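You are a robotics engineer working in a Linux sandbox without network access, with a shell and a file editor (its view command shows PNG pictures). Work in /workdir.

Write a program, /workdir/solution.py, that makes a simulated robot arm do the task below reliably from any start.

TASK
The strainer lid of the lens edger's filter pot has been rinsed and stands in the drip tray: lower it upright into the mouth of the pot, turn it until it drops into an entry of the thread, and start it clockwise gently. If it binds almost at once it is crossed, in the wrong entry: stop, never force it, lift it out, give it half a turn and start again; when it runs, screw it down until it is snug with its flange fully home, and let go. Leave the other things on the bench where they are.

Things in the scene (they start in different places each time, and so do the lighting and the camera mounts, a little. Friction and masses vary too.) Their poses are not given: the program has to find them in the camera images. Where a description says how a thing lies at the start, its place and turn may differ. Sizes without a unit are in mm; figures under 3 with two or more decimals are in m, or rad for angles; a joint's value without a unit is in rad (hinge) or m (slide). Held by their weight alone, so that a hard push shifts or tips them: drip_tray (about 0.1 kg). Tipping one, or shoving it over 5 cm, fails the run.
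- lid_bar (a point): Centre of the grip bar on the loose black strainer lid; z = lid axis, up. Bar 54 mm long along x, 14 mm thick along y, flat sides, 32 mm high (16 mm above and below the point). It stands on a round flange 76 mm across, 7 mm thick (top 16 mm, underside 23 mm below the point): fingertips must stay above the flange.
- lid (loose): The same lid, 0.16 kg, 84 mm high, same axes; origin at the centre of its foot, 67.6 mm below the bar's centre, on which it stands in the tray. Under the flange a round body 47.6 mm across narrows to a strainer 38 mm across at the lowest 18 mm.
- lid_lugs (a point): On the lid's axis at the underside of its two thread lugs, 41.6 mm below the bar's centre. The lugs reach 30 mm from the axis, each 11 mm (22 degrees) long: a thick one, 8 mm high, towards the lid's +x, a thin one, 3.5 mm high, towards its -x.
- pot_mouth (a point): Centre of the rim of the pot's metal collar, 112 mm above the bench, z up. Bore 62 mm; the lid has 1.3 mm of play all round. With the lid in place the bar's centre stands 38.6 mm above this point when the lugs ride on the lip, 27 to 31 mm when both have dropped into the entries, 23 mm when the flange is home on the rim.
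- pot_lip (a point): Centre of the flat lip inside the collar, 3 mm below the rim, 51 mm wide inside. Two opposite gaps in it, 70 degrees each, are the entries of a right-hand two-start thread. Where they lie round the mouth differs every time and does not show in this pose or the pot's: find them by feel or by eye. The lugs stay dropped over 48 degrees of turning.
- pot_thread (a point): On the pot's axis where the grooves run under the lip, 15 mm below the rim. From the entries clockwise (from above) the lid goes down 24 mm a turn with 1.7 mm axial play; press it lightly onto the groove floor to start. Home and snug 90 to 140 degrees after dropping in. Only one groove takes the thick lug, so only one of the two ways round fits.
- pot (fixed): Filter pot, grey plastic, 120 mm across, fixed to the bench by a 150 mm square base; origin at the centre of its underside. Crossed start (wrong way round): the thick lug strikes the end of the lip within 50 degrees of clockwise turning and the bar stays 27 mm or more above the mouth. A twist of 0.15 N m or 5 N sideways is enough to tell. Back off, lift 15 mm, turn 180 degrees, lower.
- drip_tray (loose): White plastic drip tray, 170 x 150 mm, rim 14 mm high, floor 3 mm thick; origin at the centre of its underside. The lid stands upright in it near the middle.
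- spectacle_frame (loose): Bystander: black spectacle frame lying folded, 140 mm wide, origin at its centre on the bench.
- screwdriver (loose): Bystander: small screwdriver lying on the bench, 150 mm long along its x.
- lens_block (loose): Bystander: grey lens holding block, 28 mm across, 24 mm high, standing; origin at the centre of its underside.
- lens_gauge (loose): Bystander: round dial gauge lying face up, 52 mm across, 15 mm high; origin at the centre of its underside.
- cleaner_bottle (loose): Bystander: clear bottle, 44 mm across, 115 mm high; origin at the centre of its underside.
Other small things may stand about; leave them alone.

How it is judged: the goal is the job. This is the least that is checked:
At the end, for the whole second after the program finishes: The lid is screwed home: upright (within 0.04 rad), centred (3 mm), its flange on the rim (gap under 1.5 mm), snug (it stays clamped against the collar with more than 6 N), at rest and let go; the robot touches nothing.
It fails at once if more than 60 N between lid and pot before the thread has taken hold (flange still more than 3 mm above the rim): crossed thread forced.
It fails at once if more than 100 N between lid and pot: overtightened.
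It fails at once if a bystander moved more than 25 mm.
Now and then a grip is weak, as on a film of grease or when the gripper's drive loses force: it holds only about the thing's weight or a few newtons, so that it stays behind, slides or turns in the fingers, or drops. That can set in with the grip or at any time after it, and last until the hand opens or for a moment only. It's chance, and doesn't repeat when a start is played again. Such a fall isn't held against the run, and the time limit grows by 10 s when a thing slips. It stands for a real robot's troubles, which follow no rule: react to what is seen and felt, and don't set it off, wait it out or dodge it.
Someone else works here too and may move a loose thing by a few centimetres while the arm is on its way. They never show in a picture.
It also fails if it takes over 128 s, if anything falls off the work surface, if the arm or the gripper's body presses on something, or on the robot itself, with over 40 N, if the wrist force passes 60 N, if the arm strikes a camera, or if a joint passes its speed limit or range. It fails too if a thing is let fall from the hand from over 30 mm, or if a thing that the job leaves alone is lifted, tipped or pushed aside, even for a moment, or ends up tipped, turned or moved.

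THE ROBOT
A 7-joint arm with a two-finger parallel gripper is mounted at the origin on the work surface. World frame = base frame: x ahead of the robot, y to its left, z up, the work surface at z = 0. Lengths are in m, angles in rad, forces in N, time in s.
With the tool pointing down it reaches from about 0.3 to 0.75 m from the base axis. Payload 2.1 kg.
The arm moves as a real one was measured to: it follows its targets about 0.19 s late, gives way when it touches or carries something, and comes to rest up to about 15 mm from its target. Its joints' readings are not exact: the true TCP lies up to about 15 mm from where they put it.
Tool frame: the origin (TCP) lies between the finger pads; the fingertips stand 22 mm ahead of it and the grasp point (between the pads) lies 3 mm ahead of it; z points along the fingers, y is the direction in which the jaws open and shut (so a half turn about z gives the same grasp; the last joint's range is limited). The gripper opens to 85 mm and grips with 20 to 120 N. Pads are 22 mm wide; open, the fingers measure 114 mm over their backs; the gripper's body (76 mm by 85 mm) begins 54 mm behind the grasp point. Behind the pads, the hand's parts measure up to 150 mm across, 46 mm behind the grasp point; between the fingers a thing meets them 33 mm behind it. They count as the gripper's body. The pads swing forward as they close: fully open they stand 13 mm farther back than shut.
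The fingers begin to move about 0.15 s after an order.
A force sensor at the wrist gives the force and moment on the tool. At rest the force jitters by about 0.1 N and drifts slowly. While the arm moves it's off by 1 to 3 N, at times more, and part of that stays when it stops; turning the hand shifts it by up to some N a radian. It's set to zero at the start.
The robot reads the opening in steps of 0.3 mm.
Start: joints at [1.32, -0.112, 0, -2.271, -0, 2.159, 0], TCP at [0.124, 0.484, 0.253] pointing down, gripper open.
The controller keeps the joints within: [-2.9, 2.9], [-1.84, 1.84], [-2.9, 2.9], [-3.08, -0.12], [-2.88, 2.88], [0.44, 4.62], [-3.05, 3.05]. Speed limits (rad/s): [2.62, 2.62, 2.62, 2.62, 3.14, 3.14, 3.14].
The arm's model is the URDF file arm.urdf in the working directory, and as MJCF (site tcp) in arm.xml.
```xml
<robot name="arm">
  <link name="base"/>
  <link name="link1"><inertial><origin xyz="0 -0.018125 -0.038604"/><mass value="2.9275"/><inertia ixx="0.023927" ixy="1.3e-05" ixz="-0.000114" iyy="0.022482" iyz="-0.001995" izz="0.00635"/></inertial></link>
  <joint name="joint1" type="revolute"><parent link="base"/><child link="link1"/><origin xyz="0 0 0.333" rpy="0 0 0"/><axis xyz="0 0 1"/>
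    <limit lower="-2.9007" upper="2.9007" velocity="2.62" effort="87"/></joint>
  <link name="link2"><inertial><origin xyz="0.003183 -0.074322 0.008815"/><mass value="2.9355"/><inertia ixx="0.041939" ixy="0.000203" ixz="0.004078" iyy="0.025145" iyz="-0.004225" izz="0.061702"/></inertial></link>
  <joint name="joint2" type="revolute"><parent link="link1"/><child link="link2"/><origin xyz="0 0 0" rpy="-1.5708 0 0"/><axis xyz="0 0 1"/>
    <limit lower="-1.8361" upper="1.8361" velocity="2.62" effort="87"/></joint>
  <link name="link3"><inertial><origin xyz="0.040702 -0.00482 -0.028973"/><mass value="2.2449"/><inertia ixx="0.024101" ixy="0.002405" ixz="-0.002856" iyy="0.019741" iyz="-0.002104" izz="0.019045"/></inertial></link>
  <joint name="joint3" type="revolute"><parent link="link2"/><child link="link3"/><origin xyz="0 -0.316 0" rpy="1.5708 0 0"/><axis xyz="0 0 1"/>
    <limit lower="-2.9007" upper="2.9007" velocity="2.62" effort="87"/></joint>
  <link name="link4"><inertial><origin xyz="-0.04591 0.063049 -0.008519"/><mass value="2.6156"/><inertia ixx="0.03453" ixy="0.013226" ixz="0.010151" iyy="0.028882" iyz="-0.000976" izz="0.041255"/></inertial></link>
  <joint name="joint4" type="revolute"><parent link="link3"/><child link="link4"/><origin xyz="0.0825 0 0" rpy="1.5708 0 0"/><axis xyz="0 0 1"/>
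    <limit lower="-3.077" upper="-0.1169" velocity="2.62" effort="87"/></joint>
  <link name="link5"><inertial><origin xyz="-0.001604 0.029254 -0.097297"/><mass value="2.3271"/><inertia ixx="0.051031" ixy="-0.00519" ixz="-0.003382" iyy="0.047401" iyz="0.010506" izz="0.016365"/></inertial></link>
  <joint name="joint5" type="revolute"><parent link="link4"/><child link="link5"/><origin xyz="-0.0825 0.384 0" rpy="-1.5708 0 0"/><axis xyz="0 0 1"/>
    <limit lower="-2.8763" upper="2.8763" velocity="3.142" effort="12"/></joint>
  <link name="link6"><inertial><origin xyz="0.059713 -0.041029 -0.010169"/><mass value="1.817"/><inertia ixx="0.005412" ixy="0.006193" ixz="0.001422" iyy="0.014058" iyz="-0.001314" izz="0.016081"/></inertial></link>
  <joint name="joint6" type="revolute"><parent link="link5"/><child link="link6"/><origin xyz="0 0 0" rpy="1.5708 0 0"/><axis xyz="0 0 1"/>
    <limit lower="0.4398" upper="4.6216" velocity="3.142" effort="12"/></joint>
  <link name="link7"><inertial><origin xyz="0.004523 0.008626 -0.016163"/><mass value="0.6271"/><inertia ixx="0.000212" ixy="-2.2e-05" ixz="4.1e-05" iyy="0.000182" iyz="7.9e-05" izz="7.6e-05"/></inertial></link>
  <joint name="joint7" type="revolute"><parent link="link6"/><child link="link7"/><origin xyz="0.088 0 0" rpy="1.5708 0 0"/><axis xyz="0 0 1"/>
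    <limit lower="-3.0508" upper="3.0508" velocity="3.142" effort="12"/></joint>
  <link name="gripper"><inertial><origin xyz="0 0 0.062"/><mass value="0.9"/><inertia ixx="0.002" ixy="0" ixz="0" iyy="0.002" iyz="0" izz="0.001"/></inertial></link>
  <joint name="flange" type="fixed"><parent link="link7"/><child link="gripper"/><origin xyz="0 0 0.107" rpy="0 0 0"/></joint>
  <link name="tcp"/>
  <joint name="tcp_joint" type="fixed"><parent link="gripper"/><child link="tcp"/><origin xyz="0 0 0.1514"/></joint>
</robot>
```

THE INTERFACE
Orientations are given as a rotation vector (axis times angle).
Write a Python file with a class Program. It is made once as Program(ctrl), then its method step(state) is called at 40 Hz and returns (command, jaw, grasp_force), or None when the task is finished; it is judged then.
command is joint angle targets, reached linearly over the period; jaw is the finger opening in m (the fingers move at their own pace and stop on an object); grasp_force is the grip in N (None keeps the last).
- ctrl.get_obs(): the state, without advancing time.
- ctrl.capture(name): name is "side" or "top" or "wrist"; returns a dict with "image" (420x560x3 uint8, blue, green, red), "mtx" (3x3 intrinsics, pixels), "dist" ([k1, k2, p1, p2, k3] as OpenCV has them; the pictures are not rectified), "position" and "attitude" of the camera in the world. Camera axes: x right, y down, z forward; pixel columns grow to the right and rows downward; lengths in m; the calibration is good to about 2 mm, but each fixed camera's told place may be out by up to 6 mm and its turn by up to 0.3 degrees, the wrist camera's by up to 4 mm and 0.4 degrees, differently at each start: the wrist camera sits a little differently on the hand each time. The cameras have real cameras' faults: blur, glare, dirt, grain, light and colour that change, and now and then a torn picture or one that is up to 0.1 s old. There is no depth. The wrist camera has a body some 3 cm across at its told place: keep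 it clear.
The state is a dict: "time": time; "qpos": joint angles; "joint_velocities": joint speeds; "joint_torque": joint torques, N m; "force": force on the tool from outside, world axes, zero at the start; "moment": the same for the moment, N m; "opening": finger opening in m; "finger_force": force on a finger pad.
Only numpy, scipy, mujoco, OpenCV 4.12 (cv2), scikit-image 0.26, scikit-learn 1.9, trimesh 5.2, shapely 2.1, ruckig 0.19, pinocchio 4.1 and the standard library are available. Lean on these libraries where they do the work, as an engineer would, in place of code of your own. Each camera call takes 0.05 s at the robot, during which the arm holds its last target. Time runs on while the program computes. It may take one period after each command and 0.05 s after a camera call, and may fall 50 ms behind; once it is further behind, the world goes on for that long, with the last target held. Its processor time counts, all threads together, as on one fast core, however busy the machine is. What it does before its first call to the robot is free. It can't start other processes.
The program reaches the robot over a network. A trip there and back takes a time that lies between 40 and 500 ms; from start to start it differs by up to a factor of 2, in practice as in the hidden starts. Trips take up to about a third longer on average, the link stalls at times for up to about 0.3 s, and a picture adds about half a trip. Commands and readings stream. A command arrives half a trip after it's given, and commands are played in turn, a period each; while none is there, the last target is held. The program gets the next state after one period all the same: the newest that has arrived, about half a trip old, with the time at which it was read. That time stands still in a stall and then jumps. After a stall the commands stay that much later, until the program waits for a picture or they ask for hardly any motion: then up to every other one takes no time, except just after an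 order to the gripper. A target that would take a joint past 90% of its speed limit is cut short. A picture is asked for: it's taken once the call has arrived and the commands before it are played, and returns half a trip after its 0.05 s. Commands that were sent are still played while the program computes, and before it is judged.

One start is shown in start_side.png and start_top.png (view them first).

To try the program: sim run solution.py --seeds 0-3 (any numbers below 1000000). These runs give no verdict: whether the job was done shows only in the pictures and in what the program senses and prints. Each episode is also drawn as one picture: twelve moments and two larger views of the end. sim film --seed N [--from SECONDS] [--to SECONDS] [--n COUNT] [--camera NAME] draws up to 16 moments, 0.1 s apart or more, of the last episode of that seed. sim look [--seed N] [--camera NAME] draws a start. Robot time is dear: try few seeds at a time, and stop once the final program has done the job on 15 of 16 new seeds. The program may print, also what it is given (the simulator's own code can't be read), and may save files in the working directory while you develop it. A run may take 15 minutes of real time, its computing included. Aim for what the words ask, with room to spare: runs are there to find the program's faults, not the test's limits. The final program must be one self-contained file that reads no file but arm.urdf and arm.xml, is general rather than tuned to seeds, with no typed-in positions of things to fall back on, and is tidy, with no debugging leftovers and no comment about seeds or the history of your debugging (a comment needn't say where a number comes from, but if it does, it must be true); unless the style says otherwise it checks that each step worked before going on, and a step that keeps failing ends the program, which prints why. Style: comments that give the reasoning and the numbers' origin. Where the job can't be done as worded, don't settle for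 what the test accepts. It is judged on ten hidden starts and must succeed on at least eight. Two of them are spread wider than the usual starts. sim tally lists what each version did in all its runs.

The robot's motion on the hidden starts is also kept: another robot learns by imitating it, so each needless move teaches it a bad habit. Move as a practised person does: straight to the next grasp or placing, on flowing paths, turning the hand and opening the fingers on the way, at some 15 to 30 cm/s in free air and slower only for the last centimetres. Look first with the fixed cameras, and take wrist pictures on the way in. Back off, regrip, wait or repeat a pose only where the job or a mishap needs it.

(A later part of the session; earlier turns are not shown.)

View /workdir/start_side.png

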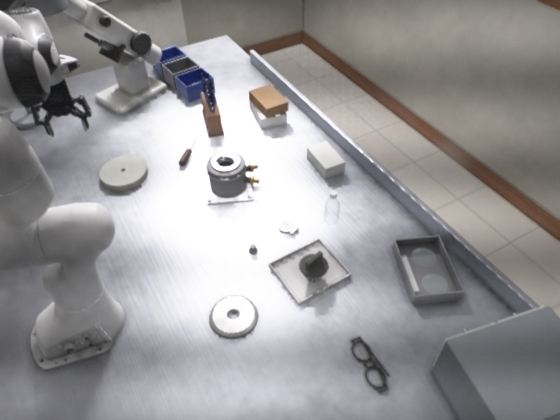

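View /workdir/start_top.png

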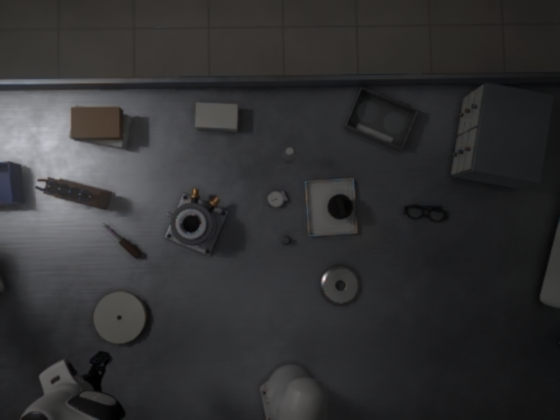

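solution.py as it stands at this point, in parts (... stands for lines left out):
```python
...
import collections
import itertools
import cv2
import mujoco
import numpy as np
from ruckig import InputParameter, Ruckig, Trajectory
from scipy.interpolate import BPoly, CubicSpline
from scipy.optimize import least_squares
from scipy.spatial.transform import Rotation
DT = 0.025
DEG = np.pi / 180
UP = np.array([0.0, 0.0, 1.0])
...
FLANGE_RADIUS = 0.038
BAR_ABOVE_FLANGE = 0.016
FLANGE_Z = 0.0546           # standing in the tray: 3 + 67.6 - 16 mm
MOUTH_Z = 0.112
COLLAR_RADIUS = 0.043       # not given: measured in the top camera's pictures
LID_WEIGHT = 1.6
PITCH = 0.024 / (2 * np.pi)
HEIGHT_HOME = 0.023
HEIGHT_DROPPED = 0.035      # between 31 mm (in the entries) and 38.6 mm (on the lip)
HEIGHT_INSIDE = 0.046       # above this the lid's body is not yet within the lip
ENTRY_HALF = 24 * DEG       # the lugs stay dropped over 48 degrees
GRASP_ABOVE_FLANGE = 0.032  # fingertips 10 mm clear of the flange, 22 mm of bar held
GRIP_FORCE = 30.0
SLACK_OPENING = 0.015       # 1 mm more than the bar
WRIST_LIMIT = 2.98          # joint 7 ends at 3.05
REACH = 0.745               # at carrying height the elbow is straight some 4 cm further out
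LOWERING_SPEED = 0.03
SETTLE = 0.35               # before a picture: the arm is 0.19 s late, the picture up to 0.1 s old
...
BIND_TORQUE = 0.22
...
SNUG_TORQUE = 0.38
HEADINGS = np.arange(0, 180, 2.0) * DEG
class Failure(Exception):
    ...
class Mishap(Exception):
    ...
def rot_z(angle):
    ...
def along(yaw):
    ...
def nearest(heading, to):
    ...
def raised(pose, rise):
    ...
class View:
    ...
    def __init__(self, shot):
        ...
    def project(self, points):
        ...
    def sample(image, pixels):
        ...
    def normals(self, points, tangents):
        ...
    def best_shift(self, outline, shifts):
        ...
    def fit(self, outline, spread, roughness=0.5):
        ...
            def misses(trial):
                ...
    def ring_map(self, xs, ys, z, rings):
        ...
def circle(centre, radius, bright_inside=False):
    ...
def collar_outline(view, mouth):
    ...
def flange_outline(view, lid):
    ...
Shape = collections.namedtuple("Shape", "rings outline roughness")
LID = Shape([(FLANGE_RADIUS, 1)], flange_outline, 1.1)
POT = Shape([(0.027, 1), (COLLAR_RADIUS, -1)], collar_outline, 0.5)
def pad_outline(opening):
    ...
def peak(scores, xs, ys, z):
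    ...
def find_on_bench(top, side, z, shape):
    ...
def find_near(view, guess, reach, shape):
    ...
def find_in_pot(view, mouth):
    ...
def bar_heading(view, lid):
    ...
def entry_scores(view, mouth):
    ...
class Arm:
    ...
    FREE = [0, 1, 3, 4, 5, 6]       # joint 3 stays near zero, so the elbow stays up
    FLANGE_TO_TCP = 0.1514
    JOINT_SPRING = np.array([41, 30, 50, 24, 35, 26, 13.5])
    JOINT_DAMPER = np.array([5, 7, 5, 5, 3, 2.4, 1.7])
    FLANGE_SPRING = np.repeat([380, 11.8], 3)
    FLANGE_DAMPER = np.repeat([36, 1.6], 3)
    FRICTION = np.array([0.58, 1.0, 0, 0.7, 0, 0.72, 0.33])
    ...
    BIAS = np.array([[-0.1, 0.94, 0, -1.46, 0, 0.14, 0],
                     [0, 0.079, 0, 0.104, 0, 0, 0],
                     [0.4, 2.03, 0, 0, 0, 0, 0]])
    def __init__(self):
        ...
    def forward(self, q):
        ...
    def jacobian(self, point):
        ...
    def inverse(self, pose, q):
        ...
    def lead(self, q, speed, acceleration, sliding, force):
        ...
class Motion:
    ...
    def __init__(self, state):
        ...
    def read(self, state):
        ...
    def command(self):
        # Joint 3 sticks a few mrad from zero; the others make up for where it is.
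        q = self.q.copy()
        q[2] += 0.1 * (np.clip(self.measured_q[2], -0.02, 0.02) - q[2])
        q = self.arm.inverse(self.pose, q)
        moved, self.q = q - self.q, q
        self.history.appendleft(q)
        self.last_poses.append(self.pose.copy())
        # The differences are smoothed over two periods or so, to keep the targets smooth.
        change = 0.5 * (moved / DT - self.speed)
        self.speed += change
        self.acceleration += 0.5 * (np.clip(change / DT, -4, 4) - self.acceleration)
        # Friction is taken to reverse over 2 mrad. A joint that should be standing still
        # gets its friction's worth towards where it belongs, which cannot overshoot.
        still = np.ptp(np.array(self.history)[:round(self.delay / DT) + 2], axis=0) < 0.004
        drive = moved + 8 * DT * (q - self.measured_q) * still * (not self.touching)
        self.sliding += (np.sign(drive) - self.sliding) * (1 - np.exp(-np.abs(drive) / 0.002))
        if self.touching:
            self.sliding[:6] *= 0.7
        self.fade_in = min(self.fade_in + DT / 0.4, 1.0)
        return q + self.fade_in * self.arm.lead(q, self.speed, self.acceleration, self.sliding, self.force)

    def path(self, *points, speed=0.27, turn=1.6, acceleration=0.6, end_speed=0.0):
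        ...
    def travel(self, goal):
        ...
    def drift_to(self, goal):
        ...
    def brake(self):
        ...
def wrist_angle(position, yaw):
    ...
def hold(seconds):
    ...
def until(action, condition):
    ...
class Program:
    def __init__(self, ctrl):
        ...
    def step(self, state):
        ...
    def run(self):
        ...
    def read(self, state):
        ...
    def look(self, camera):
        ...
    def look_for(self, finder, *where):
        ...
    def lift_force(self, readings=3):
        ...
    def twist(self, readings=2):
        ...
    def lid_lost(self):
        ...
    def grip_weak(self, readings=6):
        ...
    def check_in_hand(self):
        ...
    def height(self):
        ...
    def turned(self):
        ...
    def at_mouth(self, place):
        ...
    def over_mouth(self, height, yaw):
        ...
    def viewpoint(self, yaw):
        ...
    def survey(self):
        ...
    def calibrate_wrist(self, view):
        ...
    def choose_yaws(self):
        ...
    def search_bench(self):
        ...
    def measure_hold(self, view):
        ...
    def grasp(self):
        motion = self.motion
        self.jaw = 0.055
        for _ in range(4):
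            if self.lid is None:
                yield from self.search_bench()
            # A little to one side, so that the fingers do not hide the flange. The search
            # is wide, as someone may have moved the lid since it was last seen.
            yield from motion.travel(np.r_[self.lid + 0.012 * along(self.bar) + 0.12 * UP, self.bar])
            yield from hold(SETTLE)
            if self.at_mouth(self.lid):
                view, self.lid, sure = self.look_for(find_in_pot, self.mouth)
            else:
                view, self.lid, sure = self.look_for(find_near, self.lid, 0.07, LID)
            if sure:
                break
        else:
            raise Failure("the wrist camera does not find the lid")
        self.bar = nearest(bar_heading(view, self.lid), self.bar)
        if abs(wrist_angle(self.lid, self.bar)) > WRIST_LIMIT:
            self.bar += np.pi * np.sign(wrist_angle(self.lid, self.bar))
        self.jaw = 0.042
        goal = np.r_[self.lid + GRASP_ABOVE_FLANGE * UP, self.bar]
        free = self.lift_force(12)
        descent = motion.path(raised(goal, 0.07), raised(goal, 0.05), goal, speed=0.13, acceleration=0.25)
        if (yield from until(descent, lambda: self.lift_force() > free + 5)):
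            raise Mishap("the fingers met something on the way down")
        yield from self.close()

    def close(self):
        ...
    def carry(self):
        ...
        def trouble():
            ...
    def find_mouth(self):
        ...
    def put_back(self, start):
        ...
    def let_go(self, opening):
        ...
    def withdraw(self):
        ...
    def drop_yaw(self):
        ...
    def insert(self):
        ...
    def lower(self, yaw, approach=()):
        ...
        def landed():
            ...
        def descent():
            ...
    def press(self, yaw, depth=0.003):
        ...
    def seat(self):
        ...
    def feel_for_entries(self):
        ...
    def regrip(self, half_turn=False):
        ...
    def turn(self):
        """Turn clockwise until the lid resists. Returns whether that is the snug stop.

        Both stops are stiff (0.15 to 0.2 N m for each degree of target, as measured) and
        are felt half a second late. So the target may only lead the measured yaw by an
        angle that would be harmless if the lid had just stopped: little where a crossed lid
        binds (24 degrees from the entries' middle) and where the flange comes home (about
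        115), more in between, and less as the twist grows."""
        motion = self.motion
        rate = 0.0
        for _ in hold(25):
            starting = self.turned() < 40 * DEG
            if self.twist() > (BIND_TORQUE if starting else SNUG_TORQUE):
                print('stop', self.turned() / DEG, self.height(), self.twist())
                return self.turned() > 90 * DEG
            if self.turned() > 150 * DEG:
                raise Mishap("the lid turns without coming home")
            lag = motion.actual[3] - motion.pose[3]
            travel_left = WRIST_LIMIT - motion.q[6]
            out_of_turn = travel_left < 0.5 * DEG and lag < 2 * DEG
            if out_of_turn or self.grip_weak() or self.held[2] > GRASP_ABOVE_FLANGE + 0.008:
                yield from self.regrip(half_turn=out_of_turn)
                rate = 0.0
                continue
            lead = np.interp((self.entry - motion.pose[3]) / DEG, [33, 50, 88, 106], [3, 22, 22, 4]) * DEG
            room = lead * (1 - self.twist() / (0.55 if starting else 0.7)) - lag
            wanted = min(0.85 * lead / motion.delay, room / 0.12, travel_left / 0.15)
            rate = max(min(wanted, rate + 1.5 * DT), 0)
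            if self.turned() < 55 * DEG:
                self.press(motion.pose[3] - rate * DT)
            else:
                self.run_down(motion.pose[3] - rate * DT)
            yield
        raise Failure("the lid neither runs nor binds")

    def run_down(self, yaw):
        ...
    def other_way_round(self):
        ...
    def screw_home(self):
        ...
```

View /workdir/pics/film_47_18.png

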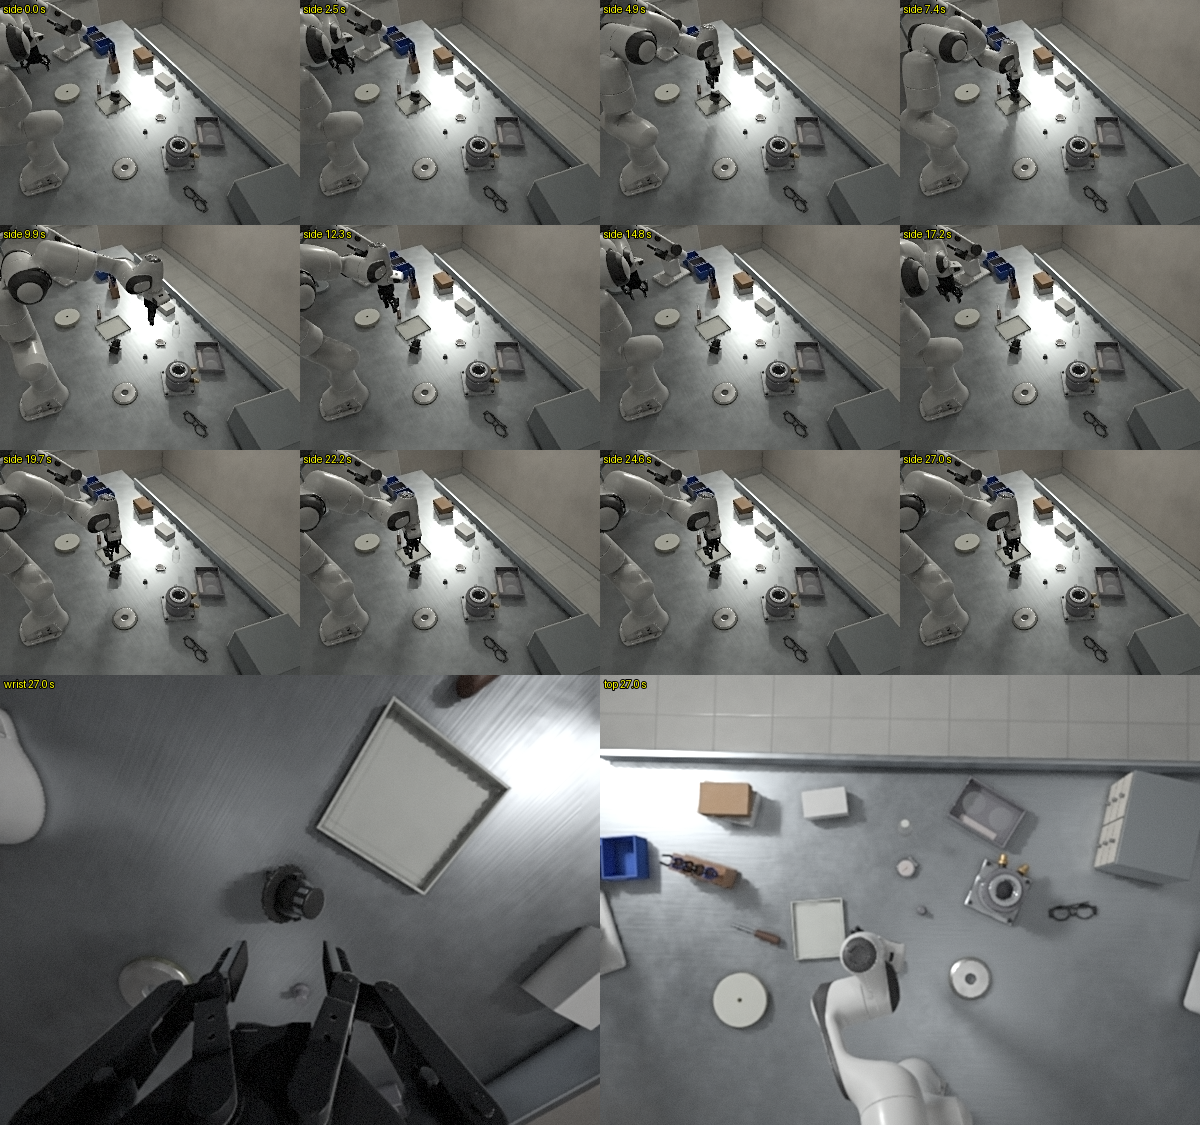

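```bash
cd /workdir; cp solution.py dev/verbose.py; cat > dev/sv.txt <<'E'

_P0=Program
class Program(_P0):
    def run(self):
        self.survey(); self.choose_yaws()
        print('yaws',np.round([wrist_angle(self.lid,self.bar),wrist_angle(self.mouth,self.look_yaw),wrist_angle(self.mouth,self.entry)],2),'r',np.hypot(*self.lid[:2]).round(3),np.hypot(*self.mouth[:2]).round(3))
        return
        yield
E
cat dev/verbose.py dev/sv.txt > dev/t3.py; sim run dev/t3.py --seeds 100-131 > dev/sv.out; python - <<'E'
import re
t=open('/workdir/dev/sv.out').read()
for b in t.split('seed ')[1:]:
    if 'ran' not in b: continue
    b=re.sub(r'(\d\.\d\d)\d+',r'\1',' '.join(l.strip() for l in b.split('\n') if 'peaks' not in l and 'printed' not in l and 'survey' not in l)); print(b[:4],b[b.find('delay'):])
import sys; sys.path.insert(0,'/workdir')
import os; os.chdir('/workdir')
from solution import *
A=Arm(); q=np.array([0,0,0,-2,0,2,0.])
for r in np.arange(.5,.8,.01):
    q=A.inverse(np.array([r,0,.24,0]),q)
    if r>.72: print(round(r,2),q.round(2),np.abs(A.forward(q)[0]-[r,0,.24]).max().round(5))
E
```

```text
100: delay 0.39 mount [-2.07 -0.10 -0.01] 0.81 bench 1.39 1.0 bench 1.23 1.0 yaws [ 0.1  -0.01 -0.27] r 0.60 0.63 
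101: delay 0.47 mount [-1.43  0.64  0.74] 0.86 bench 1.33 1.0 bench 1.28 1.0 yaws [-0.63 -1.05 -1.05] r 0.64 0.51 
102: delay 0.36 mount [ 1.37 -0.28 -4.43] 0.98 bench 1.37 1.0 bench 1.23 1.0 yaws [ 0.01 -0.15 -0.15] r 0.57 0.50 
103: delay 0.46 mount [-1.42  1.95 -0.65] 0.97 bench 1.10 1.0 bench 1.30 1.0 yaws [-1.39 -1.39 -0.87] r 0.45 0.58 
104: delay 0.39 mount [-1.68 -0.81  0.31] 0.97 bench 1.41 1.0 bench 1.34 1.0 yaws [0.5  1.22 1.22] r 0.47 0.70 
105: delay 0.49 mount [ 1.16  3.79 -0.12  ] 0.98 bench 1.31 1.0 bench 1.26 1.0 yaws [1.32 1.34 1.08] r 0.59 0.65 
106: delay 0.47 mount [0.46  0.67 1.04] 0.96 bench 1.29 0.91 bench 1.35 1.0 yaws [0.62 1.28 1.28] r 0.60 0.55 
107: delay 0.41 mount [-0.01  1.41 -2.16] 0.97 bench 1.40 1.0 bench 1.17 1.0 yaws [-1.58 -0.97 -0.97] r 0.54 0.57 
108: delay 0.37 mount [-2.63 -0.30 -2.67 ] 0.97 bench 1.29 1.0 bench 1.40 1.0 yaws [-1.58 -0.71 -0.71] r 0.45 0.56 
109: delay 0.44 mount [ 1.37  3.71 -0.20] 0.95 bench 1.24 1.0 bench 1.33 1.0 yaws [-0.31 -2.08 -2.08] r 0.67 0.63 
110: delay 0.38 mount [-1.86  0.24  1.31 ] 0.97 bench 1.30 1.0 bench 1.19 1.0 yaws [-0.16 -1.89 -1.89] r 0.68 0.60 
111: delay 0.51 mount [-1.04  1.24 -0.05] 0.91 bench 1.42 1.0 bench 1.31 1.0 yaws [-0.58 -0.1  -0.1 ] r 0.70 0.48 
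112: delay 0.41 mount [0.73 2.58 0.27] 0.97 bench 1.40 1.0 bench 1.33 1.0 yaws [1.97 1.82 1.56] r 0.46 0.52 
113: delay 0.44 mount [ 3.39  0.50 -0.87] 0.97 bench 1.41 0.97 bench 1.37 1.0 yaws [1.2  1.93 1.93] r 0.58 0.45 
114: delay 0.39 mount [-1.14  0.33 -2.72] 0.96 bench 1.20 1.0 bench 1.30 0.98 yaws [-1.43 -2.33 -2.33] r 0.6 0.56 
115: delay 0.44 mount [ 1.43  0.06 -4.68] 0.97 bench 1.35 1.0 bench 1.29 1.0 yaws [0.67 1.15 1.15] r 0.71 0.58 
116: delay 0.47 mount [ 3.72 -2.00 -1.29] 0.97 bench 1.11 1.0 bench 1.33 1.0 yaws [ 0.99  1.   -0.31] r 0.63 0.62 
117: delay 0.46 mount [ 1.42  0.34 -4.29] 0.97 bench 1.45 1.0 bench 1.13 0.98 yaws [-0.37  0.93  0.41] r 0.51 0.69 
118: delay 0.51 mount [ 0.63 -1.22 -2.35] 0.98 bench 1.21 0.98 bench 1.24 1.0 yaws [ 0.77 -0.37 -0.37] r 0.62 0.54 
119: delay 0.51 mount [-3.59  1.07  1.45] 0.82 bench 1.41 0.92 bench 1.30 1.0 yaws [ 0.15  0.03 -0.75] r 0.7 0.60 
120: delay 0.44 mount [ 1.02  -1.82  -1.18] 0.97 bench 1.39 1.0 bench 1.36 1.0 yaws [1.39 1.5  1.5 ] r 0.6 0.65 
121: delay 0.47 mount [2.68 2.76 0.83] 0.97 bench 1.44 1.0 bench 1.29 0.98 yaws [ 0.09 -0.01 -0.01] r 0.53 0.62 
122: delay 0.42 mount [-1.21  0.81 -3.14] 0.95 bench 1.43 0.93 bench 1.40 1.0 yaws [ 0.47  0.41 -0.9 ] r 0.57 0.53 
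123: delay 0.38 mount [-0.22 -0.18  1.24] 0.92 bench 1.25 1.0 bench 1.29 1.0 yaws [0.15 0.34 0.87] r 0.59 0.53 
124: delay 0.43 mount [-2.32  0.49 -2.03] 0.93 bench 1.09 1.0 bench 1.23 1.0 yaws [0.01 0.23 0.49] r 0.71 0.63 
125: delay 0.43 mount [ 0.58  1.59 -0.13] 0.97 bench 1.30 1.0 bench 1.33 1.0 yaws [1.44 1.3  1.3 ] r 0.59 0.47 
126: delay 0.42 mount [-0.71  -1.07 -0.79] 0.93 bench 1.39 0.97 bench 1.32 1.0 yaws [-1.15 -0.25 -0.25] r 0.65 0.48 
127: delay 0.49 mount [-0.94 -0.83 -2.09] 0.98 bench 1.33 1.0 bench 1.27 1.0 yaws [ 0.29  0.1  -0.16] r 0.57 0.50 
128: delay 0.39 mount [ 3.27    2.43 -0.56] 0.98 bench 1.35 1.0 bench 1.37 1.0 yaws [-0.12 -0.01  1.04] r 0.67 0.46 
129: delay 0.44 mount [-1.09 -1.17 -1.25] 0.81 bench 1.38 1.0 bench 1.31 1.0 yaws [0.45 1.1  1.1 ] r 0.43 0.65 
130: delay 0.38 mount [-1.77  3.82 -1.11 ] 0.85 bench 1.34 1.0 bench 1.30 1.0 yaws [0.82 0.96 0.96] r 0.45 0.58 
131: delay 0.51 mount [ 1.55 -1.20 -1.73] 0.86 bench 1.37 0.98 bench 1.31 1.0 yaws [ 0.03 -0.72 -0.72] r 0.49 0.59 32 run 
0.72 [ 0.    0.58  0.   -1.33 -0.    1.92 -0.  ] 0.0
0.73 [ 0.    0.62  0.   -1.27 -0.    1.89 -0.  ] 0.0
0.74 [ 0.    0.67  0.   -1.19 -0.    1.86 -0.  ] 0.0
0.75 [ 0.    0.72  0.   -1.11 -0.    1.83 -0.  ] 0.0
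0.76 [ 0.    0.77  0.   -1.02 -0.    1.79 -0.  ] 0.0
0.77 [ 0.    0.83  0.   -0.91 -0.    1.75 -0.  ] 0.0
0.78 [ 0.    0.92  0.   -0.76 -0.    1.68 -0.  ] 0.0
0.79 [  0.    -4.91   0.   -12.47  -0.     7.56  -0.  ] 0.03215
0.8 [ 0.    5.83  0.    6.5   0.   -0.67 -0.  ] 1.07806
```

```bash
cd /workdir; python - <<'E'
import re
s=open('solution.py').read()
s=re.sub(r"\n *print\('[^\n]*","",s)
def R(a,b):
    global s
    assert s.count(a)==1,a
    s=s.replace(a,b)
R('''        q = self.arm.inverse(self.pose, q)
''','''        within_reach = min(1, (REACH + 0.03) / np.hypot(*self.pose[:2]))
        q = self.arm.inverse(self.pose * [within_reach, within_reach, 1, 1], q)
''')
R('''                return self.turned() > 90 * DEG
''','''                print(f"Resistance of {self.twist():.2f} N m at {self.turned() / DEG:.0f} degrees from the "
                      f"entries' middle, the bar {self.height() * 1000:.0f} mm above the mouth.")
                return self.turned() > 90 * DEG
''')
R('the wrist camera does not find the lid"','the wrist camera does not find the lid standing upright"')
open('solution.py','w').write(s)
E
cat solution.py; awk 'length>120' solution.py
```

```text
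"""Screw the strainer lid into the mouth of the filter pot.

The fixed cameras give the places of lid and pot, the heading of the grip bar and
the heading of the thread's entries. One wrist picture above the lid and one above
the pot repeat that in the arm's own, slightly wrong, coordinates. The rest is done
by feel. A pose is (x, y, z, yaw) of the downward pointing TCP; the hand's x axis
lies along the grip bar, and turning clockwise lowers the yaw.
"""
import collections
import itertools

import cv2
import mujoco
import numpy as np
from ruckig import InputParameter, Ruckig, Trajectory
from scipy.interpolate import BPoly, CubicSpline
from scipy.optimize import least_squares
from scipy.spatial.transform import Rotation

DT = 0.025
DEG = np.pi / 180
UP = np.array([0.0, 0.0, 1.0])

# Lid and pot, from the task's description. The lid is located by the centre of its
# flange's top face; its "height" is that of the bar's centre above the pot's mouth.
FLANGE_RADIUS = 0.038
BAR_ABOVE_FLANGE = 0.016
FLANGE_Z = 0.0546           # standing in the tray: 3 + 67.6 - 16 mm
MOUTH_Z = 0.112
COLLAR_RADIUS = 0.043       # not given: measured in the top camera's pictures
LID_WEIGHT = 1.6
PITCH = 0.024 / (2 * np.pi)
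HEIGHT_HOME = 0.023
HEIGHT_DROPPED = 0.035      # between 31 mm (in the entries) and 38.6 mm (on the lip)
HEIGHT_INSIDE = 0.046       # above this the lid's body is not yet within the lip
ENTRY_HALF = 24 * DEG       # the lugs stay dropped over 48 degrees

GRASP_ABOVE_FLANGE = 0.032  # fingertips 10 mm clear of the flange, 22 mm of bar held
GRIP_FORCE = 30.0
SLACK_OPENING = 0.015       # 1 mm more than the bar
WRIST_LIMIT = 2.98          # joint 7 ends at 3.05
REACH = 0.745               # at carrying height the elbow is straight some 4 cm further out
LOWERING_SPEED = 0.03
SETTLE = 0.35               # before a picture: the arm is 0.19 s late, the picture up to 0.1 s old
# A good start was measured to drag with up to 0.11 N m, so the task's 0.15 leaves little room.
BIND_TORQUE = 0.22
# The twist ends near 0.5 N m. With 4 mm/rad of pitch and a friction of about 0.25 (measured
# on the lip) at radii of 28 and 34 mm, that clamps with some 25 N: well within 6 to 100 N.
SNUG_TORQUE = 0.38

HEADINGS = np.arange(0, 180, 2.0) * DEG


class Failure(Exception):
    """The job cannot go on; the message says why."""


class Mishap(Exception):
    """The hand does not have the lid as planned: it must be found and gripped anew."""


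def rot_z(angle):
    return Rotation.from_rotvec(angle * UP).as_matrix()


def along(yaw):
    return np.array([np.cos(yaw), np.sin(yaw), 0.0])


def nearest(heading, to):
    """Bar and entries look the same after a half turn: take the version nearest `to`."""
    return heading + np.pi * np.round((to - heading) / np.pi)


def raised(pose, rise):
    return pose + [0, 0, rise, 0]


# ---------------------------------------------------------------------------- seeing

class View:
    """One picture with its camera. An outline is a pair (points, tangents) in space,
    directed so that the brighter side is on its right hand as the camera sees it."""

    def __init__(self, shot):
        self.mtx = np.array(shot["mtx"], float)
        image = cv2.undistort(shot["image"], self.mtx, np.array(shot["dist"], float))
        self.grey = cv2.GaussianBlur(image.astype(np.float32).mean(2), (0, 0), 0.6)
        self.log = np.log(self.grey + 6)    # steps in it do not depend on the exposure
        self.position = np.array(shot["position"], float)
        self.rotation = Rotation.from_rotvec(shot["attitude"]).as_matrix()

    def project(self, points):
        local = (points - self.position) @ self.rotation
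        return local[..., :2] / np.maximum(local[..., 2:], 1e-3) * self.mtx.diagonal()[:2] + self.mtx[:2, 2]

    @staticmethod
    def sample(image, pixels):
        rows = pixels.reshape(-1, pixels.shape[-2], 2).astype(np.float32)
        values = cv2.remap(image, rows, None, cv2.INTER_LINEAR, borderMode=cv2.BORDER_REPLICATE)
        return values.reshape(pixels.shape[:-1])

    def normals(self, points, tangents):
        """Pixels of an outline and unit normals towards its brighter side."""
        pixels = self.project(points)
        run = self.project(points + 1e-4 * tangents) - pixels
        run /= np.linalg.norm(run, axis=-1, keepdims=True)
        return pixels, np.stack([-run[..., 1], run[..., 0]], -1)

    def best_shift(self, outline, shifts):
        """Of the given shifts, the one that lays the outline on most edges."""
        pixels, normal = self.normals(outline[0] + shifts[:, None], outline[1])
        step = self.sample(self.log, pixels + 1.2 * normal) - self.sample(self.log, pixels - 1.2 * normal)
        return shifts[(step / (np.abs(step) + 0.1)).mean(1).argmax()]

    def fit(self, outline, spread, roughness=0.5):
        """Shift an outline onto the edges within 3 pixels of it. `spread` is how far off it
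        may be (m), `roughness` how much the real edge wavers (pixels). Returns the shift
        and the share of the outline that found an edge."""
        points, tangents = outline
        shift = np.zeros(3)
        for reach in (3, 4 * roughness, 3 * roughness):
            pixels, normal = self.normals(points + shift, tangents)
            offsets = np.arange(-reach - 0.5, reach + 0.51, 0.25)
            profile = self.sample(self.grey, pixels[:, None] + offsets[:, None] * normal[:, None])
            slope = profile[:, 4:] - profile[:, :-4]
            best = slope.argmax(1)
            found = (best > 0) & (best < slope.shape[1] - 1) & (slope.max(1) > 0.02 * profile.mean(1) + 0.5)
            if found.sum() < 10:
                return shift, 0.0
            edges = pixels + offsets[2:-2][best, None] * normal

            def misses(trial):
                return ((self.project(points + trial) - edges) * normal).sum(1)[found]

            shift = least_squares(lambda trial: np.r_[misses(trial), trial / spread], shift,
                                  loss="cauchy", f_scale=roughness, x_scale=1e-3).x
        return shift, (np.abs(misses(shift)) < 1.6 * roughness).sum() / len(points)

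    def ring_map(self, xs, ys, z, rings):
        """For each centre in the plane z, how well the picture's gradients agree with
        concentric circles (1 at best). Their strength hardly counts, as the light varies."""
        x, y = np.meshgrid(xs, ys)
        plane = self.sample(self.log, self.project(np.dstack([x, y, np.full_like(x, z)])))
        plane = cv2.GaussianBlur(plane, (0, 0), 0.6)
        gx, gy = cv2.Sobel(plane, -1, 1, 0) / 8, cv2.Sobel(plane, -1, 0, 1) / 8
        strength = np.hypot(gx, gy) + 0.02
        cell = xs[1] - xs[0]
        half = round(COLLAR_RADIUS / cell) + 4
        y, x = np.mgrid[-half:half + 1, -half:half + 1]
        r = np.hypot(x, y) + 1e-9
        bands = [(np.exp(-0.5 * (r - radius / cell) ** 2), sign) for radius, sign in rings]
        weight = sum(sign * band / band.sum() for band, sign in bands) / len(rings) / r
        return cv2.filter2D(gx / strength, -1, weight * x) + cv2.filter2D(gy / strength, -1, weight * y)


def circle(centre, radius, bright_inside=False):
    angles = np.arange(90) * 4 * DEG
    radial = np.c_[np.cos(angles), np.sin(angles), 0 * angles]
    return centre + radius * radial, np.cross(UP, radial) * (-1 if bright_inside else 1)


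def collar_outline(view, mouth):
    return circle(mouth, COLLAR_RADIUS, bright_inside=True)


def flange_outline(view, lid):
    """Where the 7 mm flange faces the camera its lower edge is the one in silhouette."""
    points, tangents = circle(lid, FLANGE_RADIUS)
    points[(points - lid)[:, :2] @ (view.position - lid)[:2] > FLANGE_RADIUS ** 2, 2] -= 0.007
    return points, tangents


# Rings are (radius, +1 if brighter outside). From the wrist the flange's knurling shows.
Shape = collections.namedtuple("Shape", "rings outline roughness")
LID = Shape([(FLANGE_RADIUS, 1)], flange_outline, 1.1)
POT = Shape([(0.027, 1), (COLLAR_RADIUS, -1)], collar_outline, 0.5)


def pad_outline(opening):
    """Silhouette of the fully open finger pads in the tool frame. Their tips stand
    22 - 13 mm ahead of the TCP; 20 x 7.5 mm is the section that fits the pictures best."""
    corners = np.array([[-10, 7.5, -3.7], [-10, 7.5, 8.3], [-10, 0, 8.3], [10, 0, 8.3], [10, 0, -16.7]]) / 1000
    points, tangents = [], []
    for side in (-1, 1):
        pad = (corners + [0, opening / 2, 0]) * [1, side, 1]
        for a, b, count in zip(pad, pad[1:], (6, 10, 12, 12)):
            points.append(a + np.linspace(0.15, 0.85, count)[:, None] * (b - a))
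            tangents.append(np.tile(side * (a - b) / np.linalg.norm(a - b), (count, 1)))
    return np.vstack(points), np.vstack(tangents)


def peak(scores, xs, ys, z):
    row, column = np.unravel_index(scores.argmax(), scores.shape)
    return scores[row, column], np.array([xs[column], ys[row], z])


def find_on_bench(top, side, z, shape):
    """Search all the arm can reach. The side camera only votes, within 12 mm, since the
    two calibrations disagree by that much. None if there is no convincing match."""
    xs, ys = np.arange(0.2, 0.86, 0.002), np.arange(-0.6, 0.6, 0.002)
    votes = cv2.dilate(side.ring_map(xs, ys, z, shape.rings), np.ones((13, 13)))
    score, centre = peak(top.ring_map(xs, ys, z, shape.rings) + 0.6 * votes, xs, ys, z)
    shift, share = top.fit(shape.outline(top, centre), np.array([0.02, 0.02, 1e-4]))
    return centre + shift if score > 0.8 and share > 0.6 else None


def find_near(view, guess, reach, shape):
    """Search a wrist picture round a guess. The circle's size gives the height as well.
    Returns the centre, or None, and whether enough of the outline was seen to rely on it."""
    span = np.arange(-reach - 0.045, reach + 0.045, 0.002)
    xs, ys = guess[0] + span, guess[1] + span
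    score, centre = max((peak(view.ring_map(xs, ys, z, shape.rings), xs, ys, z)
                         for z in guess[2] + np.array([-0.006, 0.004, 0.014])), key=lambda match: match[0])
    if score < 0.4:
        return None, False
    shift, share = view.fit(shape.outline(view, centre), 0.02, shape.roughness)
    return (centre + shift, True) if share > 0.7 else (centre, False)


def find_in_pot(view, mouth):
    """The lid shows poorly against the pot, but there only its height is unknown."""
    lid = mouth + view.best_shift(flange_outline(view, mouth), np.arange(0.005, 0.032, 0.001)[:, None] * UP)
    shift, share = view.fit(flange_outline(view, lid), np.array([3e-4, 3e-4, 0.003]), LID.roughness)
    return (lid + shift, True) if share > 0.45 else (None, False)


def bar_heading(view, lid):
    """The bar is black on black, so the contrast is averaged along each edge that a
    heading would show; a step of either sign and a thin glint both count."""
    rise = 2 * BAR_ABOVE_FLANGE * UP
    footprint = np.array([[1, -1, 0], [1, 1, 0], [-1, 1, 0], [-1, -1, 0]]) * [0.027, 0.007, 0]
    scores = []
    for heading in HEADINGS:
        corners = lid + footprint @ rot_z(heading).T
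        following = np.roll(corners, -1, 0)
        facing = (np.cross(following - corners, UP) * (view.position - corners)).sum(1) > 0
        # Top, bottom and upright edges; the hidden ones get no weight.
        starts = view.project(np.vstack([corners + rise, corners, corners]))
        runs = view.project(np.vstack([following + rise, following, corners + rise])) - starts
        lengths = np.linalg.norm(runs, axis=1) + 1e-6
        weights = lengths * np.r_[np.ones(4), 0.4 * facing, 0.7 * (facing | np.roll(facing, 1))]
        pixels = starts[:, None] + np.linspace(0.08, 0.92, 14)[:, None] * runs[:, None]
        across = (1.3 * runs[:, ::-1] * [-1, 1] / lengths[:, None])[:, None]
        left, middle, right = (view.sample(view.log, pixels + k * across) for k in (-1, 0, 1))
        step, glint = right - left, middle - (left + right) / 2
        evidence = (np.abs((step / (np.abs(step) + 0.06)).mean(1))
                    + 0.5 * np.abs((glint / (np.abs(glint) + 0.04)).mean(1)))
        scores.append(np.average(evidence, weights=weights))
    return HEADINGS[np.argmax(scores)]


def entry_scores(view, mouth):
    """For each heading, how much darker than the rest of the lip two 70 degree gaps are."""
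    angles = np.arange(120) * 3 * DEG
    radial = np.c_[np.cos(angles), np.sin(angles), 0 * angles]
    lip = mouth - 0.003 * UP + np.array([0.027, 0.028, 0.029])[:, None, None] * radial
    ring = view.sample(view.log, view.project(lip)).mean(0)
    gaps = np.abs(np.cos(angles - HEADINGS[:, None])) > np.cos(35 * DEG)
    return np.array([ring[~gap].mean() - ring[gap].mean() for gap in gaps])


# ---------------------------------------------------------------------------- the arm

class Arm:
    """Kinematics, and a model of the soft controller to feed forward through.

    The numbers were fitted to logged joint torques: the controller acts as springs and
    dampers in the joints plus Cartesian ones at the flange (about 0.5 N/mm at the TCP),
    and the joints have dry friction worth 2 to 3 N there."""

    FREE = [0, 1, 3, 4, 5, 6]       # joint 3 stays near zero, so the elbow stays up
    FLANGE_TO_TCP = 0.1514
    JOINT_SPRING = np.array([41, 30, 50, 24, 35, 26, 13.5])
    JOINT_DAMPER = np.array([5, 7, 5, 5, 3, 2.4, 1.7])
    FLANGE_SPRING = np.repeat([380, 11.8], 3)
    FLANGE_DAMPER = np.repeat([36, 1.6], 3)
    FRICTION = np.array([0.58, 1.0, 0, 0.7, 0, 0.72, 0.33])
    # Load that the controller does not compensate: constant, per N m of gravity, per rad.
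    BIAS = np.array([[-0.1, 0.94, 0, -1.46, 0, 0.14, 0],
                     [0, 0.079, 0, 0.104, 0, 0, 0],
                     [0.4, 2.03, 0, 0, 0, 0, 0]])

    def __init__(self):
        self.model = mujoco.MjModel.from_xml_path("arm.xml")
        self.data = mujoco.MjData(self.model)

    def forward(self, q):
        self.data.qpos[:] = q
        mujoco.mj_kinematics(self.model, self.data)
        mujoco.mj_comPos(self.model, self.data)
        return self.data.site_xpos[0].copy(), self.data.site_xmat[0].reshape(3, 3).copy()

    def jacobian(self, point):
        """Of a point on the hand, at the joints last given to forward()."""
        jac = np.zeros((6, 7))
        mujoco.mj_jac(self.model, self.data, jac[:3], jac[3:], point, self.model.site_bodyid[0])
        return jac

    def inverse(self, pose, q):
        goal, q = rot_z(pose[3]) * [1, -1, -1], q.copy()
        for _ in range(10):
            position, rotation = self.forward(q)
            error = np.r_[pose[:3] - position, Rotation.from_matrix(goal @ rotation.T).as_rotvec()]
            if np.abs(error).max() < 1e-7:
                break
            q[self.FREE] += np.linalg.solve(self.jacobian(position)[:, self.FREE], error)
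        return q

    def lead(self, q, speed, acceleration, sliding, force):
        """How far the target must stand off q for the arm to follow q and exert `force`
        at the TCP. `sliding` says which way each joint is to run, from -1 to 1."""
< truncated lines 313-626 >
...     slip = tool.T @ (coarse + fine)
            self.held = self.held * [1, 0, 1] + slip * (1 if np.linalg.norm(slip) > 0.004 else 0.5)

    # -- fetching the lid

    def grasp(self):
        motion = self.motion
        self.jaw = 0.055
        for _ in range(4):
            if self.lid is None:
                yield from self.search_bench()
            # A little to one side, so that the fingers do not hide the flange. The search
            # is wide, as someone may have moved the lid since it was last seen.
            yield from motion.travel(np.r_[self.lid + 0.012 * along(self.bar) + 0.12 * UP, self.bar])
            yield from hold(SETTLE)
            if self.at_mouth(self.lid):
                view, self.lid, sure = self.look_for(find_in_pot, self.mouth)
            else:
                view, self.lid, sure = self.look_for(find_near, self.lid, 0.07, LID)
            if sure:
                break
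        else:
            raise Failure("the wrist camera does not find the lid standing upright")
        self.bar = nearest(bar_heading(view, self.lid), self.bar)
        if abs(wrist_angle(self.lid, self.bar)) > WRIST_LIMIT:
            self.bar += np.pi * np.sign(wrist_angle(self.lid, self.bar))
        self.jaw = 0.042
        goal = np.r_[self.lid + GRASP_ABOVE_FLANGE * UP, self.bar]
        free = self.lift_force(12)
        descent = motion.path(raised(goal, 0.07), raised(goal, 0.05), goal, speed=0.13, acceleration=0.25)
        if (yield from until(descent, lambda: self.lift_force() > free + 5)):
            raise Mishap("the fingers met something on the way down")
        yield from self.close()

    def close(self):
        for _ in range(4):
            self.jaw = 0.0
            yield from until(hold(2), lambda: self.state["opening"] < 0.015)
            yield from hold(0.1)
            if self.lid_lost() or self.state["opening"] > 0.015:
                raise Mishap("the fingers did not close on the bar")
            if not self.grip_weak(2):
                self.held = self.motion.tool.T @ (self.lid - self.motion.actual[:3])
                return
            print("The grip is weak: gripping again.")
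            self.jaw = 0.03
            yield from until(hold(2), lambda: self.state["opening"] > 0.02)
        raise Failure("the gripper keeps losing its force")

    def carry(self):
        """In one arc, the lid's foot some 15 cm up between tray and pot (the bottle is 11.5)."""
        motion = self.motion
        motion.force[2] = LID_WEIGHT
        start, end = motion.pose, self.viewpoint(self.look_yaw)

        def trouble():
            # Once past the tray the pot is the nearest safe place for a weakly held lid.
            over_tray = np.linalg.norm((motion.pose - start)[:2]) < 0.05
            return self.lid_lost() or (over_tray and self.grip_weak())

        if (yield from until(motion.path(raised(start, 0.12), raised(start, 0.18), raised(end, 0.02), end), trouble)):
            yield from motion.brake()
            # Shut fingers must not be sent down onto a lid that has already left them.
            if not (yield from until(hold(motion.delay), self.lid_lost)):
                yield from self.put_back(start)
            raise Mishap("the grip gave way")

    def find_mouth(self):
        """One picture gives the mouth, its entries and the lid's seat in the fingers."""
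        for _ in range(3):
            yield from until(hold(SETTLE), self.lid_lost)
            self.check_in_hand()
            view, mouth, sure = self.look_for(find_near, self.mouth, 0.03, POT)
            self.check_in_hand()
            if mouth is not None:
                self.mouth = mouth
            if sure:
                break
            # Further off, the lid hides less, and glare falls elsewhere.
            aside = np.r_[0.015 * along(self.look_yaw) + 0.01 * UP, 0]
            yield from self.motion.path(self.viewpoint(self.look_yaw) + aside)
        else:
            raise Failure("the wrist camera does not find the pot's mouth")
        self.entry = nearest(HEADINGS[(self.entry_votes + entry_scores(view, mouth)).argmax()], self.entry)
        self.measure_hold(view)

    def put_back(self, start):
        """Stand a weakly held lid down again; it may hang lower in the fingers by now."""
        free = self.lift_force(12)
        descent = self.motion.path(np.r_[start[:2], self.motion.pose[2], start[3]], start, speed=0.08)
        if not (yield from until(descent, lambda: self.lid_lost() or self.lift_force() > free + 4)):
            yield from hold(0.2)

    def let_go(self, opening):
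        """First take the load off the soft arm, or it would spring as the fingers open."""
        motion = self.motion
        motion.force[:] = 0
        if motion.touching:
            yield from motion.path(np.r_[motion.actual[:3], motion.pose[3]], speed=0.1)
        self.jaw = opening
        if not (yield from until(hold(2), lambda: self.state["opening"] > 0.018)):
            raise Failure("the gripper does not open")
        motion.touching = False

    def withdraw(self):
        """Let go and rise clear of the bar. The lid is then expected below the hand if that
        is the pot or where it was picked up; anywhere else it has to be searched for."""
        motion = self.motion
        if self.at_mouth(motion.pose):
            self.lid, self.bar = self.mouth + 0.015 * UP, motion.pose[3]
        yield from self.let_go(0.045)
        if motion.pose[2] < self.lid[2] + 0.1:
            yield from motion.path(raised(motion.pose, self.lid[2] + 0.11 - motion.pose[2]), speed=0.18)
        if np.linalg.norm(motion.pose[:2] - self.lid[:2]) > 0.12:
            self.lid = None

    # -- in the pot

    def drop_yaw(self):
        """Halfway from the entries' middle to their clockwise end, if joint 7 can get there."""
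        facing = wrist_angle(self.mouth, 0)
        return np.clip(self.entry - ENTRY_HALF / 2, facing - WRIST_LIMIT, facing + WRIST_LIMIT)

    def insert(self):
        """Look, then sweep onto the axis while the foot (68 mm below the bar) clears the rim."""
        yield from self.find_mouth()
        yaw = self.drop_yaw()
        sweep = self.motion.path(self.over_mouth(0.104, yaw), self.over_mouth(0.095, yaw),
                                 self.over_mouth(0.085, yaw), self.over_mouth(0.06, yaw),
                                 speed=0.1, acceleration=0.25, end_speed=LOWERING_SPEED)
        yield from self.lower(yaw, sweep)

    def lower(self, yaw, approach=()):
        """Come down until the lugs have dropped into the entries or rest on something."""
        motion = self.motion
        free = self.lift_force(12)

        def landed():
            self.check_in_hand()
            return self.lift_force() > free + 5 or self.height() < HEIGHT_DROPPED

        def descent():
            yield from approach
            yield from motion.path(self.over_mouth(0.028, yaw), speed=LOWERING_SPEED, acceleration=0.25)
            yield from hold(motion.delay + 0.2)

        self.twist_zero += self.twist(12)
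        yield from until(descent(), landed)

    def press(self, yaw, depth=0.003):
        """Keep the lid on the axis and lean on it. The target trails below wherever the hand
        is: 3 mm and the lid's weight make about 5 N, twice the arm's friction."""
        motion = self.motion
        motion.touching = True
        motion.force[2] = max(motion.force[2] - 15 * DT, -1.5)
        motion.drift_to(self.over_mouth(self.height() - depth, yaw))
        self.check_in_hand()

    def seat(self):
        """Get the lugs down into the entries if they have not dropped by themselves."""
        motion = self.motion
        yaw = motion.pose[3]
        if self.height() > HEIGHT_INSIDE:
            print("The lid has not gone in: looking at the mouth again.")
            motion.touching, motion.force[2] = False, LID_WEIGHT
            yield from motion.path(self.over_mouth(0.1, yaw), self.over_mouth(0.11, yaw),
                                   self.viewpoint(self.look_yaw), speed=0.15)
            yield from self.insert()
            return
        # With so little play a lug can catch on the rim, or the body on the lip. Rock the lid
        # along the bar, across it and along it again, harder as it goes on.
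        for time in np.arange(-0.3, 4.8, DT):
            if self.height() < HEIGHT_DROPPED:
                break
            self.press(yaw, depth=0.005)
            swing = (6 + time) * np.sin(2 * np.pi * max(time, 0) / 1.6)
            motion.force[:2] = swing * along(yaw + np.pi / 2 * (time // 1.6))[:2]
            yield
        motion.force[:2] = 0
        if self.height() > HEIGHT_DROPPED:
            # A lid that has slid down in the fingers seems higher than it is.
            self.measure_hold(self.look("wrist"))
            yield from self.feel_for_entries()

    def feel_for_entries(self):
        """Turn the lid on the lip until it drops; half a turn must bring an entry."""
        motion = self.motion
        rate, began = 0.0, motion.actual[3]
        for _ in hold(8):
            if self.height() < HEIGHT_DROPPED or self.twist() > BIND_TORQUE:
                break
            if motion.q[6] > WRIST_LIMIT - 0.02:
                # Let the hand catch up first: the last degrees may still bring the drop.
                if (yield from until(hold(motion.delay + 0.2), lambda: self.height() < HEIGHT_DROPPED)):
                    break
                yield from self.regrip(half_turn=True)
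                rate = 0.0
            rate = min(rate + 1.5 * DT, 25 * DEG)
            self.press(motion.pose[3] - rate * DT, depth=0.01)     # deep enough to drop at once
            yield
        if self.height() < HEIGHT_DROPPED and abs(motion.actual[3] - began) > 5 * DEG:
            # It takes some 8 degrees from the entry's start until the drop is felt.
            self.entry = motion.actual[3] - ENTRY_HALF + 8 * DEG

    def regrip(self, half_turn=False):
        """Open and take the bar afresh, at the right depth. Opened wide, the hand can go
        half a turn back round the 54 mm bar without rising."""
        motion = self.motion
        yield from until(hold(1), lambda: abs(motion.actual[3] - motion.pose[3]) < 2 * DEG)
        # Fingers pried apart mean that the lid has stayed behind, by the 22 mm pads' lever.
        behind = max(self.state["opening"] - 0.014, 0) / 0.022
        yaw = motion.actual[3] + behind + np.pi * half_turn
        yield from self.let_go(0.075 if half_turn else 0.035)
        self.lid = np.r_[self.mouth[:2], motion.actual[2] - self.held[2]]
        goal = np.r_[self.lid + GRASP_ABOVE_FLANGE * UP, yaw]
        self.entry += np.pi * half_turn
        yield from motion.path(goal, speed=0.1, turn=2.0, acceleration=0.25)
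        yield from self.close()

    def turn(self):
        """Turn clockwise until the lid resists. Returns whether that is the snug stop.

        Both stops are stiff (0.15 to 0.2 N m for each degree of target, as measured) and
        are felt half a second late. So the target may only lead the measured yaw by an
        angle that would be harmless if the lid had just stopped: little where a crossed lid
        binds (24 degrees from the entries' middle) and where the flange comes home (about
        115), more in between, and less as the twist grows."""
        motion = self.motion
        rate = 0.0
        for _ in hold(25):
            starting = self.turned() < 40 * DEG
            if self.twist() > (BIND_TORQUE if starting else SNUG_TORQUE):
                print(f"Resistance of {self.twist():.2f} N m at {self.turned() / DEG:.0f} degrees from the "
                      f"entries' middle, the bar {self.height() * 1000:.0f} mm above the mouth.")
                return self.turned() > 90 * DEG
            if self.turned() > 150 * DEG:
                raise Mishap("the lid turns without coming home")
            lag = motion.actual[3] - motion.pose[3]
            travel_left = WRIST_LIMIT - motion.q[6]
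            out_of_turn = travel_left < 0.5 * DEG and lag < 2 * DEG
            if out_of_turn or self.grip_weak() or self.held[2] > GRASP_ABOVE_FLANGE + 0.008:
                yield from self.regrip(half_turn=out_of_turn)
                rate = 0.0
                continue
            lead = np.interp((self.entry - motion.pose[3]) / DEG, [33, 50, 88, 106], [3, 22, 22, 4]) * DEG
            room = lead * (1 - self.twist() / (0.55 if starting else 0.7)) - lag
            wanted = min(0.85 * lead / motion.delay, room / 0.12, travel_left / 0.15)
            rate = max(min(wanted, rate + 1.5 * DT), 0)
            if self.turned() < 55 * DEG:
                self.press(motion.pose[3] - rate * DT)
            else:
                self.run_down(motion.pose[3] - rate * DT)
            yield
        raise Failure("the lid neither runs nor binds")

    def run_down(self, yaw):
        """Once the thread has the lid, the pads only drive the bar, with a little slack. The
        hand is up to a degree off upright; held tight, the lid would rub on one side of the
        rim, and that feels like being snug."""
        motion = self.motion
        self.jaw, motion.touching = SLACK_OPENING, True
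        motion.force[2] = min(motion.force[2] + 15 * DT, 0)
        height = HEIGHT_HOME + max(110 * DEG - (self.entry - yaw), 0) * PITCH
        motion.drift_to(self.over_mouth(height, yaw))

    def other_way_round(self):
        """Back off, lift the lid out and lower it half a turn further on. The lift is more
        than the depth of the grip: a lid that stays behind is not twisted by the fast turn."""
        motion = self.motion
        yaw = motion.pose[3] + max(self.turned() - 14 * DEG, 5 * DEG)
        motion.force[2] = LID_WEIGHT
        yield from motion.path(self.over_mouth(self.height(), yaw), speed=0.1, turn=0.8)
        motion.touching = False
        yield from motion.path(self.over_mouth(0.058, yaw), speed=0.09, acceleration=0.4)
        # Anticlockwise if joint 7 reaches the entry that way: it leaves room for screwing.
        self.entry += np.pi if wrist_angle(self.mouth, self.entry + np.pi) > -WRIST_LIMIT - 17 * DEG else -np.pi
        yaw = self.drop_yaw()
        half_turn = motion.path(self.over_mouth(0.058, yaw), speed=0.1, turn=1.8, acceleration=0.2)
        if (yield from until(half_turn, self.lid_lost)):
            yield from motion.brake()
        self.check_in_hand()
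        yield from self.lower(yaw)

    def screw_home(self):
        for _ in range(5):
            if self.height() > HEIGHT_DROPPED:
                yield from self.seat()
                if self.height() > HEIGHT_DROPPED:
                    continue
            self.entry = nearest(self.entry, self.motion.actual[3] + 55 * DEG)
            if (yield from self.turn()):
                return
            print("Crossed: trying the other way round.")
            yield from self.other_way_round()
        raise Failure("the lid does not take the thread")
```

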